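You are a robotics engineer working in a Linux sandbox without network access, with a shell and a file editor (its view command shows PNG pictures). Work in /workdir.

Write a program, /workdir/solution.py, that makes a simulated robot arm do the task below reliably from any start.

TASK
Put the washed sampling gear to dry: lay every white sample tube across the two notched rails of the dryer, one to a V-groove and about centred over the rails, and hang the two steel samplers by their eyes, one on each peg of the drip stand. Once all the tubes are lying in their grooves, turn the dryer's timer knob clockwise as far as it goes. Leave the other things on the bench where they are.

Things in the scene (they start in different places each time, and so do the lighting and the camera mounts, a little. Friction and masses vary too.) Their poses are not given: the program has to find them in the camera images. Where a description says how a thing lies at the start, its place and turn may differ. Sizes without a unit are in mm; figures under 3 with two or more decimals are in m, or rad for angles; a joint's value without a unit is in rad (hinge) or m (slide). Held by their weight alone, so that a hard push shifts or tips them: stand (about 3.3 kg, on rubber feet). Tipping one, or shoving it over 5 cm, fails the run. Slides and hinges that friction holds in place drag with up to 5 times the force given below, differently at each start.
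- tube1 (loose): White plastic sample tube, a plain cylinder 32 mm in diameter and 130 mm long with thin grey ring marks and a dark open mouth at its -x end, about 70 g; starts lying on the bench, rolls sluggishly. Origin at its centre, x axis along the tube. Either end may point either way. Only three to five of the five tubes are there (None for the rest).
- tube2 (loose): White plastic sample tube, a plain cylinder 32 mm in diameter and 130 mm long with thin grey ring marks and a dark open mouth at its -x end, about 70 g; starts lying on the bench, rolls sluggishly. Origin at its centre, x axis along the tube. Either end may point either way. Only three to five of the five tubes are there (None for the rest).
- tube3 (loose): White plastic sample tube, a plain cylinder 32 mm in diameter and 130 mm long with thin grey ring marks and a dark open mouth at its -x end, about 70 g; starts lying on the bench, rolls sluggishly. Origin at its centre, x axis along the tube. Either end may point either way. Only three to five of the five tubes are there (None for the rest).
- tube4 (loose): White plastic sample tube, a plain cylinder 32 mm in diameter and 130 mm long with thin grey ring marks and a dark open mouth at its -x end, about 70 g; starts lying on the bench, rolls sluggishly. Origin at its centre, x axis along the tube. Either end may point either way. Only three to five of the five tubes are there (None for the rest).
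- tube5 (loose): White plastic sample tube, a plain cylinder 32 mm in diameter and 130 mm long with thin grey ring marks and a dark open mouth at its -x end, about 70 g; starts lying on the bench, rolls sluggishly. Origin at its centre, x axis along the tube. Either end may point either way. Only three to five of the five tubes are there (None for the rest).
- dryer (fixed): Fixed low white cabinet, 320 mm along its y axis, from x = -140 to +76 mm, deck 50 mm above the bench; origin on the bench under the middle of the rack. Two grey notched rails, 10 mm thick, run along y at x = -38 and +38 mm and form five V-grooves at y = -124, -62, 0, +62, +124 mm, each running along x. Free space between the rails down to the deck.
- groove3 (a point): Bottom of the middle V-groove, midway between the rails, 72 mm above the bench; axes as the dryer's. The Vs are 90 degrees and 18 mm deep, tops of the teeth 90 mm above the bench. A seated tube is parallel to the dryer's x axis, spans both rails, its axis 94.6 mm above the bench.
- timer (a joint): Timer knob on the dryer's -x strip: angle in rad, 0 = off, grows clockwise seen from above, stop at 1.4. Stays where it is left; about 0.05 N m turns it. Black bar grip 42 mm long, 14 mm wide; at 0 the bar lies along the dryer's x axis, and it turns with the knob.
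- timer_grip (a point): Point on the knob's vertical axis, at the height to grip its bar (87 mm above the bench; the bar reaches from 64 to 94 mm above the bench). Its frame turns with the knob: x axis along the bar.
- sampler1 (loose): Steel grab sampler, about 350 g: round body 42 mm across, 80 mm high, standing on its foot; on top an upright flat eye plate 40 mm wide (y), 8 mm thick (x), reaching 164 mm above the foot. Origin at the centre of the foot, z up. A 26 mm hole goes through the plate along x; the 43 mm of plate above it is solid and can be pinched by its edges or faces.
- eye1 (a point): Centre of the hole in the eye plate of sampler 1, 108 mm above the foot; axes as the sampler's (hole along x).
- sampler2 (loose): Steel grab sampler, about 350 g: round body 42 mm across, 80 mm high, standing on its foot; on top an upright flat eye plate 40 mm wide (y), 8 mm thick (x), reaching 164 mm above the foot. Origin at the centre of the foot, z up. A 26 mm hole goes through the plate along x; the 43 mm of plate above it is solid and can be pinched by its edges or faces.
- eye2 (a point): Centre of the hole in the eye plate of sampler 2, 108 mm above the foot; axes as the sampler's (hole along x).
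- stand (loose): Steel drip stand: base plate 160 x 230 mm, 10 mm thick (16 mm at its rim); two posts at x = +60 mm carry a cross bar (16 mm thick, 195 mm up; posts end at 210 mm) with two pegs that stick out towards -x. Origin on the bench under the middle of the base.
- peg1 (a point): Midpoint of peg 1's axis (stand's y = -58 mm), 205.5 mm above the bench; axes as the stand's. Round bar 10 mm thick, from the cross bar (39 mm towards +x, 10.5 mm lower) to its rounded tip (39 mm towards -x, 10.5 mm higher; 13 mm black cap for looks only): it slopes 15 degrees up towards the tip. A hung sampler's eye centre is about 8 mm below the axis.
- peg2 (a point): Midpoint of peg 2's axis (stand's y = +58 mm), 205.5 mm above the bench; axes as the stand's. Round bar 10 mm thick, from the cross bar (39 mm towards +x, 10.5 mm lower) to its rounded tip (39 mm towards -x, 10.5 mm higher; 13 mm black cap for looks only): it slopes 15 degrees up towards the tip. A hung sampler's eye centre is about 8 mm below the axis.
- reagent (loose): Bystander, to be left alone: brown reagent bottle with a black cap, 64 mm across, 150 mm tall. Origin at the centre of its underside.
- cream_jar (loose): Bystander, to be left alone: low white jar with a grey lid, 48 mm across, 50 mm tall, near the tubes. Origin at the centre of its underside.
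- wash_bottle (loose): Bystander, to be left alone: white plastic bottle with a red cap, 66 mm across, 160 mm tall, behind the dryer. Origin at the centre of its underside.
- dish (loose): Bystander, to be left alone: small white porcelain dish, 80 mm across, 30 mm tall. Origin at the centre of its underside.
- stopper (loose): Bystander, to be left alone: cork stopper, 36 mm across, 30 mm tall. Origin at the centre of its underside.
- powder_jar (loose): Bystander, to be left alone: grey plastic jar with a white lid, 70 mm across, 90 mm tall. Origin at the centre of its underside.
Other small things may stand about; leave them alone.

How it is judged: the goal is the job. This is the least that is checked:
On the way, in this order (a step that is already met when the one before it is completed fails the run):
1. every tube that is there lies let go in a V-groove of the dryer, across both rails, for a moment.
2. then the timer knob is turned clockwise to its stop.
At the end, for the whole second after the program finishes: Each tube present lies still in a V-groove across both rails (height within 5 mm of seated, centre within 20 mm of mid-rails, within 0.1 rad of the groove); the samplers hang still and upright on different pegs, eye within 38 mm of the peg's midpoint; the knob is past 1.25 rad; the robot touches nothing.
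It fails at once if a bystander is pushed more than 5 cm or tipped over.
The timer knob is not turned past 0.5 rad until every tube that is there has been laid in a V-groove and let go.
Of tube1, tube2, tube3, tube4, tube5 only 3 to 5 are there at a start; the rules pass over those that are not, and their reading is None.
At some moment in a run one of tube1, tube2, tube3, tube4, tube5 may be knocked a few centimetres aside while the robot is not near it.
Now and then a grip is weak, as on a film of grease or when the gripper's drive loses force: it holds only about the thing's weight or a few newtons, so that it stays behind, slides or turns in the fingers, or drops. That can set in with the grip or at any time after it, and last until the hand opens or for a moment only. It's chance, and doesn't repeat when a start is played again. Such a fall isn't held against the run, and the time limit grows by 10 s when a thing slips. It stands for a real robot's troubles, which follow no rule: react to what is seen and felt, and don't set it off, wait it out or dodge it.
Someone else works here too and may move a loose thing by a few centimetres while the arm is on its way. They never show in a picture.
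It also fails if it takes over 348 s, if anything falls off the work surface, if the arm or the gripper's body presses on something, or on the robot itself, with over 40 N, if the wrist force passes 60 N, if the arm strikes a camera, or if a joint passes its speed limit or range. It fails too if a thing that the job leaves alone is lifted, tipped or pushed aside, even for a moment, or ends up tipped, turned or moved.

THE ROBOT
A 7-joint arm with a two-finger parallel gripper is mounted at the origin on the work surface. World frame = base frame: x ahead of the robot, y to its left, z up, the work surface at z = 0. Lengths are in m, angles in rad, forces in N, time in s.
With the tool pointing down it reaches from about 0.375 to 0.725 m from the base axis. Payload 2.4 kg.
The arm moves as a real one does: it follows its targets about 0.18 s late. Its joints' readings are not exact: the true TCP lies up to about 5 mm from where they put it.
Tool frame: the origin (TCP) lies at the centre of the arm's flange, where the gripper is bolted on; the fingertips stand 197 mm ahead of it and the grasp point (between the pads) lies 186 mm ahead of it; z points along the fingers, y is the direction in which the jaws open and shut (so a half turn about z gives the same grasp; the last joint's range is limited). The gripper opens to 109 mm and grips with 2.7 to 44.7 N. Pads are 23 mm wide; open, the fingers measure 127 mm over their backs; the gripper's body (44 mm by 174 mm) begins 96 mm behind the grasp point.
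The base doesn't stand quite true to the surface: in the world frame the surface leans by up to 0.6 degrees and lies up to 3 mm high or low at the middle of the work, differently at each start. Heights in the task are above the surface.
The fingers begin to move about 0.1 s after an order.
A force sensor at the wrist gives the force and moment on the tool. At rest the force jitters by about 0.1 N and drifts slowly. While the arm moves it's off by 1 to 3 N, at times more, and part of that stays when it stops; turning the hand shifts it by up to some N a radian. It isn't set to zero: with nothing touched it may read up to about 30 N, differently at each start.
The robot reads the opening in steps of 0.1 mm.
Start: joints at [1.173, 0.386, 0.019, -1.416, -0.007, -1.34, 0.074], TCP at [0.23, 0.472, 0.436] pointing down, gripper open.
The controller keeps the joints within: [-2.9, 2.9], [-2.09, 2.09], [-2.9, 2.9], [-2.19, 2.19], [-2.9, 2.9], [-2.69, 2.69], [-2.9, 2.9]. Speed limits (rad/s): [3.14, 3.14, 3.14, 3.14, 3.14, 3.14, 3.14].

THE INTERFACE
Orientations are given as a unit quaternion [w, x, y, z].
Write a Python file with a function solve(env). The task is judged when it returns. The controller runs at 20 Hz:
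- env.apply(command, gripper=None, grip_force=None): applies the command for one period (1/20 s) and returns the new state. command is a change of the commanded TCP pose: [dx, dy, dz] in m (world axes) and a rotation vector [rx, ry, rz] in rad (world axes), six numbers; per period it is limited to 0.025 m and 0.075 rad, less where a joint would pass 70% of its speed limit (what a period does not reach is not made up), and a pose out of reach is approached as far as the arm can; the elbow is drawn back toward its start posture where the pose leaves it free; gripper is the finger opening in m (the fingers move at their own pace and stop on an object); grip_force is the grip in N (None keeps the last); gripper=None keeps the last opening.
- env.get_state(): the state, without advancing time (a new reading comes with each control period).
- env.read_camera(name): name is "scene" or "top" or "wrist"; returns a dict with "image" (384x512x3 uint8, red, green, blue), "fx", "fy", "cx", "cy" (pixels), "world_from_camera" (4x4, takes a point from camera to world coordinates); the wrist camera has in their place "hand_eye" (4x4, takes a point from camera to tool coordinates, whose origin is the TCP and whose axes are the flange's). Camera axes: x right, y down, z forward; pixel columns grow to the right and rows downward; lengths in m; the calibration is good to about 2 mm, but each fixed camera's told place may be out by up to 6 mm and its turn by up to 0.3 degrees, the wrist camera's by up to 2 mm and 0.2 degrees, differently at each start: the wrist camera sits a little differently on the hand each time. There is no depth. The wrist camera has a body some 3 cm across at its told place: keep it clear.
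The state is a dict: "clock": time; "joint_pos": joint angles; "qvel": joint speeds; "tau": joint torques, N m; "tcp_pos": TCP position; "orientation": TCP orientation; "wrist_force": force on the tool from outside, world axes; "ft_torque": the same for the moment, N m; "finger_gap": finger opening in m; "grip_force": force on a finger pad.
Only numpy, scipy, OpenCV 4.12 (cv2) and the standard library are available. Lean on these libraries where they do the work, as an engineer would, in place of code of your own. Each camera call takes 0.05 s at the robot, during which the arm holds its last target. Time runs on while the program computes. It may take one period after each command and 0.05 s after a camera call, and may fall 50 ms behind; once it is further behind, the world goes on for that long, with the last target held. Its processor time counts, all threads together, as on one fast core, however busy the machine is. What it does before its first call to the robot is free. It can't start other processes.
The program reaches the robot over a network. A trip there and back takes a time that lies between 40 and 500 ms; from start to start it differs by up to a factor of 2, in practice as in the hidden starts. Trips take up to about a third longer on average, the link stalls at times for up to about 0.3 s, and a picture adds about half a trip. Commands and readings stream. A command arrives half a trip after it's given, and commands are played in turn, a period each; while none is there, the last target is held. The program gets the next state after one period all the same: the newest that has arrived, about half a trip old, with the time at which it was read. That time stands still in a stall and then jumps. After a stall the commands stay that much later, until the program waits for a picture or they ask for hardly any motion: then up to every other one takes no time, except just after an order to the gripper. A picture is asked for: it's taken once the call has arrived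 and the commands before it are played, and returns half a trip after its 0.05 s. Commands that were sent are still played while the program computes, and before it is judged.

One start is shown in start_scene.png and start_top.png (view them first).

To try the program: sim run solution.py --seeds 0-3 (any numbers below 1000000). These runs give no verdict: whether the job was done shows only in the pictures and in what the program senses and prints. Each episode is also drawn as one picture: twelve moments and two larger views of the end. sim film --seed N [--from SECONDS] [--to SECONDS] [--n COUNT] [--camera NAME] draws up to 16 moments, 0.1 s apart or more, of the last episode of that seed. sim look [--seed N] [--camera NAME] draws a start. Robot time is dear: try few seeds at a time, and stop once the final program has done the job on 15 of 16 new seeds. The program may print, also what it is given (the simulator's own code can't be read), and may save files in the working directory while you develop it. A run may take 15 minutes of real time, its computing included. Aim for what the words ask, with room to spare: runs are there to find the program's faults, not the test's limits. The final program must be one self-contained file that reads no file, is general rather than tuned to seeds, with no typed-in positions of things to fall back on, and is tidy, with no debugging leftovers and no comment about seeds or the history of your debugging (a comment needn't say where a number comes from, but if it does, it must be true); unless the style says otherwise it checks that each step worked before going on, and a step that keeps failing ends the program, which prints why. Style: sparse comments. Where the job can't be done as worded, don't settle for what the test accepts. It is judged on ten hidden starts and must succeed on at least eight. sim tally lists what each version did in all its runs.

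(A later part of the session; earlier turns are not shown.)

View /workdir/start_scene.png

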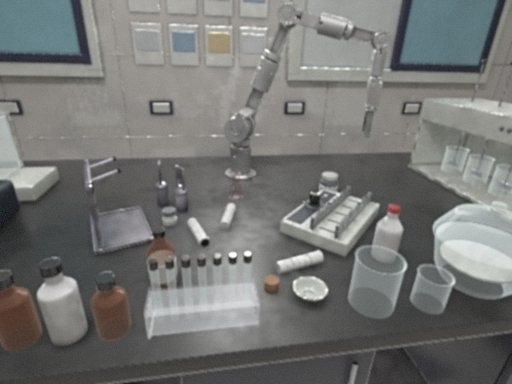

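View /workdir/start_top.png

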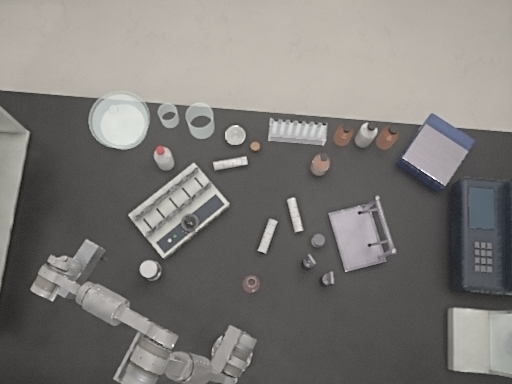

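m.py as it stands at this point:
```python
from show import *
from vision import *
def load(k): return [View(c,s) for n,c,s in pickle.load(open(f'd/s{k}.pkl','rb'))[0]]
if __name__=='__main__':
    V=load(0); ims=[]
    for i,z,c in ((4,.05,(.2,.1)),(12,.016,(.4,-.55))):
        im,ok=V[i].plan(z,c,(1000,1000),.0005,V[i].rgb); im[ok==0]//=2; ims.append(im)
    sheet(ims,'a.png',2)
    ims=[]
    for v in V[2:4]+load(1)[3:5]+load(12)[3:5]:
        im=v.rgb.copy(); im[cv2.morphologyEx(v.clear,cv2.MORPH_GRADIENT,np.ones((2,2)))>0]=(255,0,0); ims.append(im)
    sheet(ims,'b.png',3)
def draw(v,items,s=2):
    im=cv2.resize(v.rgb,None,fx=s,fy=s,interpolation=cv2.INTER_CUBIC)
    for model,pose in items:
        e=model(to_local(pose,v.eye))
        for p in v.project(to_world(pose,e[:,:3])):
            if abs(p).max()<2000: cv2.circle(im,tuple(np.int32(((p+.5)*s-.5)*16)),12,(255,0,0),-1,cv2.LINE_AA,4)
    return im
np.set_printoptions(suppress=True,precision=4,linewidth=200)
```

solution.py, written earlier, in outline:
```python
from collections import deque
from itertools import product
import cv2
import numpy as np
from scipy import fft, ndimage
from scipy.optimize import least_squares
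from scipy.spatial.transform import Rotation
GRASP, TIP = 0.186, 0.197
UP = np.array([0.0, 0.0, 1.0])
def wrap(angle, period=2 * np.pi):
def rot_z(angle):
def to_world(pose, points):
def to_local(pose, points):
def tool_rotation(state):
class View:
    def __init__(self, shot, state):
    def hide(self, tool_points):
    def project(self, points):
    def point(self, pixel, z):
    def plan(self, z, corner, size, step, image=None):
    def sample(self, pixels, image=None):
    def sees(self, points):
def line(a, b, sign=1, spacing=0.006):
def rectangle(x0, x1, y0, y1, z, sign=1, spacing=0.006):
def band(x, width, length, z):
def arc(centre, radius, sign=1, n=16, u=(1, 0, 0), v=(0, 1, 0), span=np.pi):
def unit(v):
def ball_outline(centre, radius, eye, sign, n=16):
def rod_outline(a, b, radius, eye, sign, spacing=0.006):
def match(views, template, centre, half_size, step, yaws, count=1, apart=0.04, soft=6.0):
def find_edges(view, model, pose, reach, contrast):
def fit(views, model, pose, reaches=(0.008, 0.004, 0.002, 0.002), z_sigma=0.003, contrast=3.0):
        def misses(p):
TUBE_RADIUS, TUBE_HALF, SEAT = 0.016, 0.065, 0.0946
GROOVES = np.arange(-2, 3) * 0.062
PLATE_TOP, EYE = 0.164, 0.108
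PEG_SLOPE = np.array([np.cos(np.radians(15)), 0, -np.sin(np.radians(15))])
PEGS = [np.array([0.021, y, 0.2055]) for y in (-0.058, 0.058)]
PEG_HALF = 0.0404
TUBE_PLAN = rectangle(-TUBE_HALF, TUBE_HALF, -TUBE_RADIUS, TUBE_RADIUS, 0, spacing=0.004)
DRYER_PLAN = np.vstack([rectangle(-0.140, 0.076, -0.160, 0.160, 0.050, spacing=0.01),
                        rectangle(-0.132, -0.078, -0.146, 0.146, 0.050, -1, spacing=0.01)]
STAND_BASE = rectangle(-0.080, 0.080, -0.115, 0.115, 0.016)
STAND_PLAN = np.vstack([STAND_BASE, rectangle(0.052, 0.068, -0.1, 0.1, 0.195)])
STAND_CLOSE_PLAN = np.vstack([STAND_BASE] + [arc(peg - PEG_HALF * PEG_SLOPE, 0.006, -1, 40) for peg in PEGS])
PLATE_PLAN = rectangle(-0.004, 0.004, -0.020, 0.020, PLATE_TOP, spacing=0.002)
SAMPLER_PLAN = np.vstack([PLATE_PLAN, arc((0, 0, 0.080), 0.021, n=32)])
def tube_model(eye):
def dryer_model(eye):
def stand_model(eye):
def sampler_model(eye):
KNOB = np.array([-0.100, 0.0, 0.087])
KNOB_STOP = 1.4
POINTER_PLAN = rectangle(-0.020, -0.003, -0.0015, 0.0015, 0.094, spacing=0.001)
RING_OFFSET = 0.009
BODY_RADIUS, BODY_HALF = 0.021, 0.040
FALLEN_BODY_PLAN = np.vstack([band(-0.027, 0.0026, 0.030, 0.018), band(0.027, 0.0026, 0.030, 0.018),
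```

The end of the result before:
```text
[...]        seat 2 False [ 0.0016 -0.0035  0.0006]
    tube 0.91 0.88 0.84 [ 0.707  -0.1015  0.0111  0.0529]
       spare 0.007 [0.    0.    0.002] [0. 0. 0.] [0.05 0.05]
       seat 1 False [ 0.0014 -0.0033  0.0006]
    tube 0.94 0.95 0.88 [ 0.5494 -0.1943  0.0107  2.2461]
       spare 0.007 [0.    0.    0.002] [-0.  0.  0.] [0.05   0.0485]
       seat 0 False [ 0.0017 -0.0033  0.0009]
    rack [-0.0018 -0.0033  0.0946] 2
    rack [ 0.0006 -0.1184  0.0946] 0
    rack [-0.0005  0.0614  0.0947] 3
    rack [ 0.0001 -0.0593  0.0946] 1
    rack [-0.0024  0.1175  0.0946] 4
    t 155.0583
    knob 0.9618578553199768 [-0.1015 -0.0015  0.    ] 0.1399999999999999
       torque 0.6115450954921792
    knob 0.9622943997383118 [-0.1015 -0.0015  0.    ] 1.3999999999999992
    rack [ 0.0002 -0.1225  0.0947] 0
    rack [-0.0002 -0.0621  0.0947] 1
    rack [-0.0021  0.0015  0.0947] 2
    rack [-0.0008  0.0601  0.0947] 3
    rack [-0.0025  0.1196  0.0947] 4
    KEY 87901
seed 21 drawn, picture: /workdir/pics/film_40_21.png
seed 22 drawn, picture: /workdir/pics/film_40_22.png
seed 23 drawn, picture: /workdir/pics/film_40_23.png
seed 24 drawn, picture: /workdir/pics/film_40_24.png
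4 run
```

```bash
cd /workdir; grep "in hand" o.txt | head -8; cat > t15.py <<'E'
from m import *
from solution import *
ims=[]
for k in (21,22,24):
    p,l=pickle.load(open(f'd/sr{k}.pkl','rb'))
    i=[i for i,x in enumerate(p) if abs(x[2]['finger_gap']-.028)<.002][0]; ims.append(cv2.resize(p[i][1]['image'][90:210,160:320],(512,384),interpolation=cv2.INTER_CUBIC))
    if k==21: 
        H=[x for x in p if abs(x[2]['finger_gap']-.04)<.002][:3]; extra=[cv2.resize(x[1]['image'][160:310,130:330],(512,384),interpolation=cv2.INTER_CUBIC) for x in H]
        print([(x[2]['clock'],x[2]['grip_force'],x[2]['wrist_force']) for x in H])
    if k==22:
        t=p[i][2]['clock']
        for c,kk,s in l[::5]:
            if t+2<s['clock']<t+10: print(round(s['clock'],2),s['tcp_pos'].round(4),round(tool_rotation(s).as_euler('ZYX')[0],3),s['wrist_force'].round(1),s['ft_torque'][2].round(2),round(s['finger_gap'],4),round(s['grip_force'],1))
        F=np.array([s['wrist_force'][2] for c,kk,s in l]); print(l[F.argmax()][2]['clock'],F.max())
ims+=extra
for k,n in ((3,4),(14,4),(18,0)):
    p=pickle.load(open(f'd/sr{k}.pkl','rb'))[0]
    c=[x for x in p if x[0]=='wrist' and abs(x[2]['finger_gap']-.08)<.002 and tubes_by_outline(View(*x[1:]),View(*x[1:]).point((240,130),.016),.02,.002,.8)]
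    ims.append(c[n][1]['image'])
sheet(ims,'a.png',3)
E
python3 t15.py
```

View /workdir/a.png

```text
       in hand 0.0008 0.0
       in hand 0.0008 0.0028
       in hand 0.0008 0.0
       in hand 0.0008 0.0002
       in hand 0.0008 0.0
       in hand 0.002 0.0
       in hand 0.002 0.0
       in hand 0.002 0.0
[(23.1167, 39.892137051285275, array([-9.0119,  4.5225,  1.2226])), (24.375, 39.90551133621466, array([-8.802 ,  4.8071, -4.1838])), (26.4833, 39.998570680618286, array([-9.04  ,  4.2521, -4.2468]))]
120.88 [0.4507 0.1838 0.2898] 0.666 [ -5.6 -12.1 -21.8] 0.16 0.028 0.0
121.12 [0.4508 0.1838 0.2894] 0.666 [ -5.4 -12.3 -21.5] 0.16 0.028 0.0
121.38 [0.4506 0.1837 0.2873] 0.666 [ -5.5 -12.4 -21.8] 0.16 0.028 0.0
121.62 [0.4507 0.1837 0.2826] 0.666 [ -5.3 -11.9 -21.5] 0.17 0.028 0.0
121.88 [0.4507 0.1837 0.2776] 0.666 [ -5.4 -12.  -21.6] 0.16 0.028 0.0
122.12 [0.4507 0.1836 0.2729] 0.666 [ -5.5 -11.8 -21.8] 0.18 0.028 0.0
122.34 [0.4508 0.1836 0.2689] 0.666 [ -5.4 -11.9 -21.6] 0.16 0.028 0.0
122.62 [0.4508 0.1835 0.2646] 0.666 [ -5.6 -12.  -21.8] 0.18 0.028 0.0
122.88 [0.4508 0.1835 0.264 ] 0.666 [ -5.7 -12.3 -21.9] 0.17 0.028 0.0
123.12 [0.4508 0.1836 0.2639] 0.666 [ -5.6 -12.1 -21.6] 0.17 0.0189 0.0
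123.38 [0.4516 0.1821 0.264 ] 0.665 [ -5.8 -11.7 -16.4] 0.25 0.014 19.8
123.62 [0.4516 0.1822 0.264 ] 0.664 [ -5.3 -12.2 -15.6] 0.22 0.014 19.8
123.87 [0.4516 0.1823 0.264 ] 0.665 [ -5.2 -12.7 -15.5] 0.2 0.014 19.8
123.95 [0.4516 0.1824 0.264 ] 0.665 [ -5.3 -12.3 -15.3] 0.21 0.014 19.8
124.38 [0.4513 0.1824 0.264 ] 0.593 [ -3.6 -12.1 -20.1] 0.22 0.014 19.8
124.62 [0.4513 0.1825 0.264 ] 0.511 [ -2.8 -13.  -20.3] 0.18 0.014 19.8
124.87 [0.4513 0.1825 0.264 ] 0.417 [ -2.6 -12.9 -20.6] 0.14 0.014 19.8
124.97 [0.4513 0.1825 0.264 ] 0.374 [ -3.1 -12.7 -20.6] 0.12 0.014 19.8
125.34 [0.4513 0.1825 0.264 ] 0.23 [ -3.  -13.5 -20.1] 0.07 0.014 19.8
125.62 [0.4514 0.1825 0.264 ] 0.122 [ -2.6 -12.4 -20.7] 0.02 0.014 19.8
125.88 [0.4514 0.1825 0.264 ] 0.023 [ -2.2 -12.2 -20.1] -0.02 0.014 19.8
126.12 [0.4514 0.1824 0.264 ] -0.076 [ -2.7 -12.4 -20.2] -0.05 0.014 19.8
126.36 [0.4514 0.1824 0.264 ] -0.169 [ -2.2 -11.8 -21.1] -0.09 0.014 19.8
126.62 [0.4514 0.1824 0.264 ] -0.271 [ -1.7 -11.2 -20.1] -0.13 0.014 19.8
126.88 [0.4514 0.1824 0.264 ] -0.374 [ -1.4 -11.5 -20.3] -0.16 0.014 19.9
127.11 [0.4514 0.1824 0.264 ] -0.466 [ -1.6 -12.  -20.3] -0.19 0.014 19.9
127.38 [0.4514 0.1824 0.264 ] -0.572 [ -1.6 -11.6 -20.1] -0.21 0.014 19.9
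127.62 [0.4513 0.1828 0.264 ] -0.627 [ -1.4 -13.3 -18.5] 0.41 0.0146 21.1
127.88 [0.4518 0.183  0.2639] -0.637 [ -2.7 -13.9 -15.4] 0.41 0.0149 21.3
128.12 [0.4518 0.1831 0.2639] -0.637 [ -2.8 -14.  -15.4] 0.43 0.0149 21.4
128.36 [0.4518 0.1831 0.2639] -0.637 [ -2.7 -13.9 -15.4] 0.42 0.0149 21.4
128.62 [0.4486 0.1881 0.2622] -0.647 [ -5.4  -8.1 -22.1] -0.32 0.0216 0.0
110.95 -8.16149499474846
```

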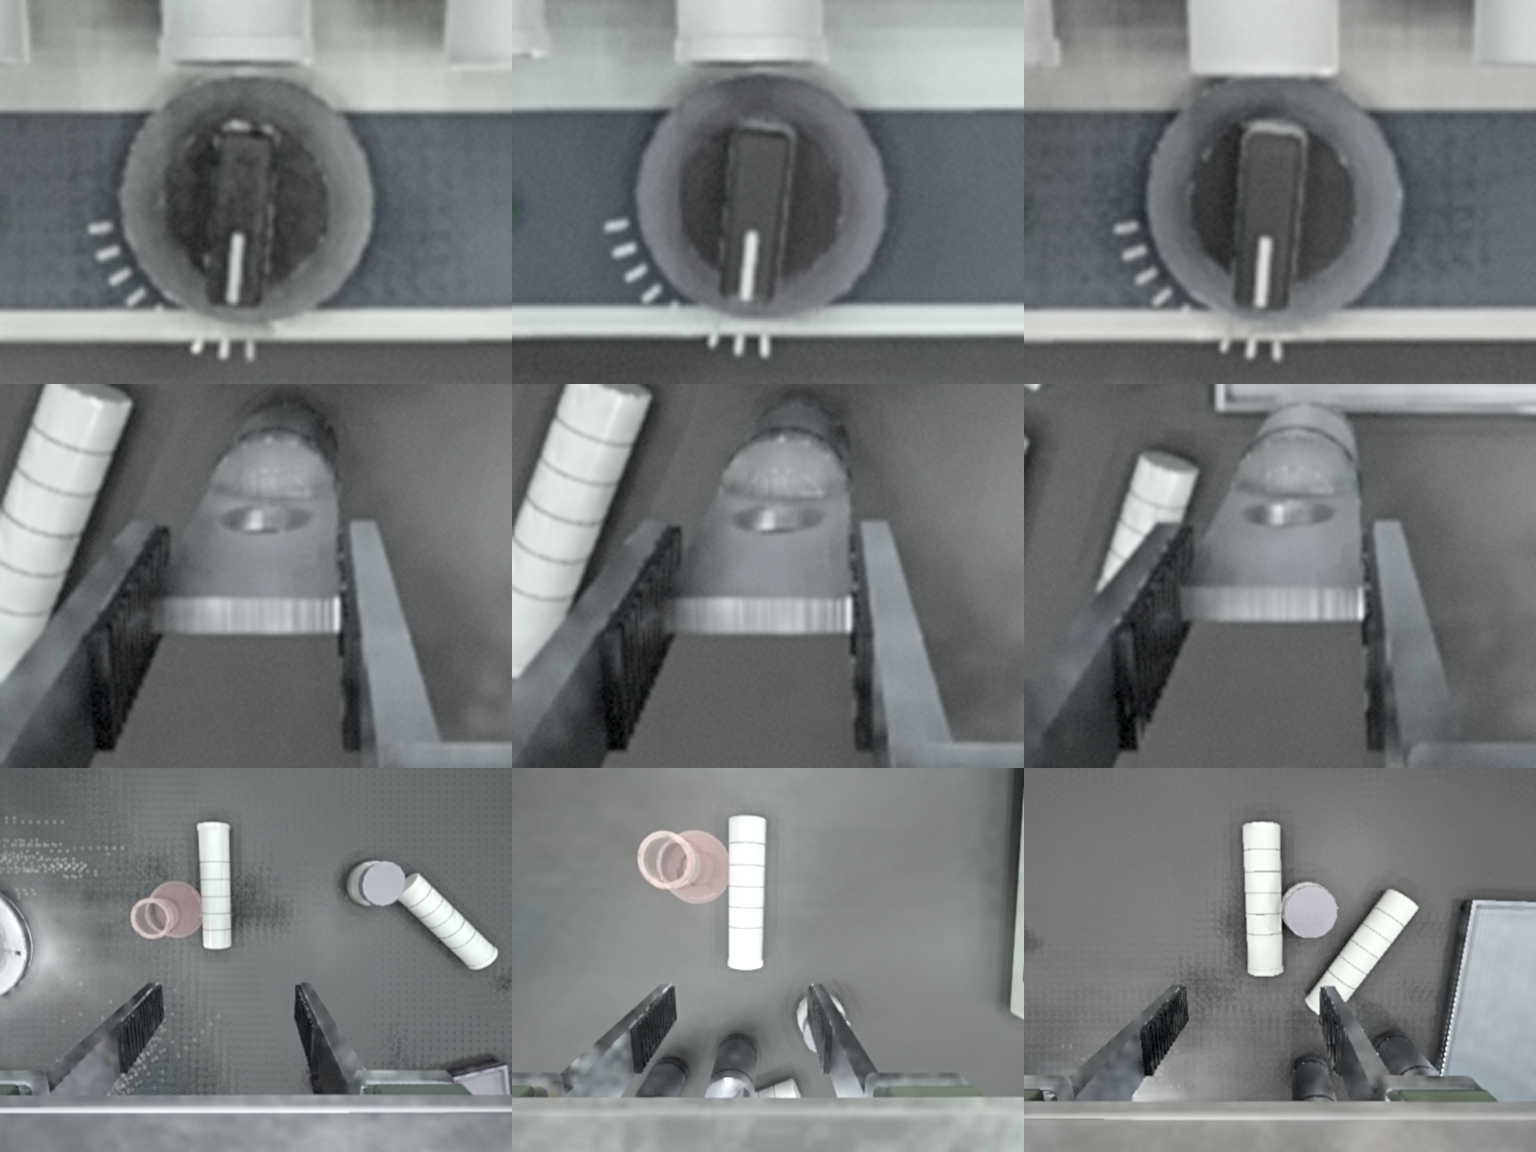

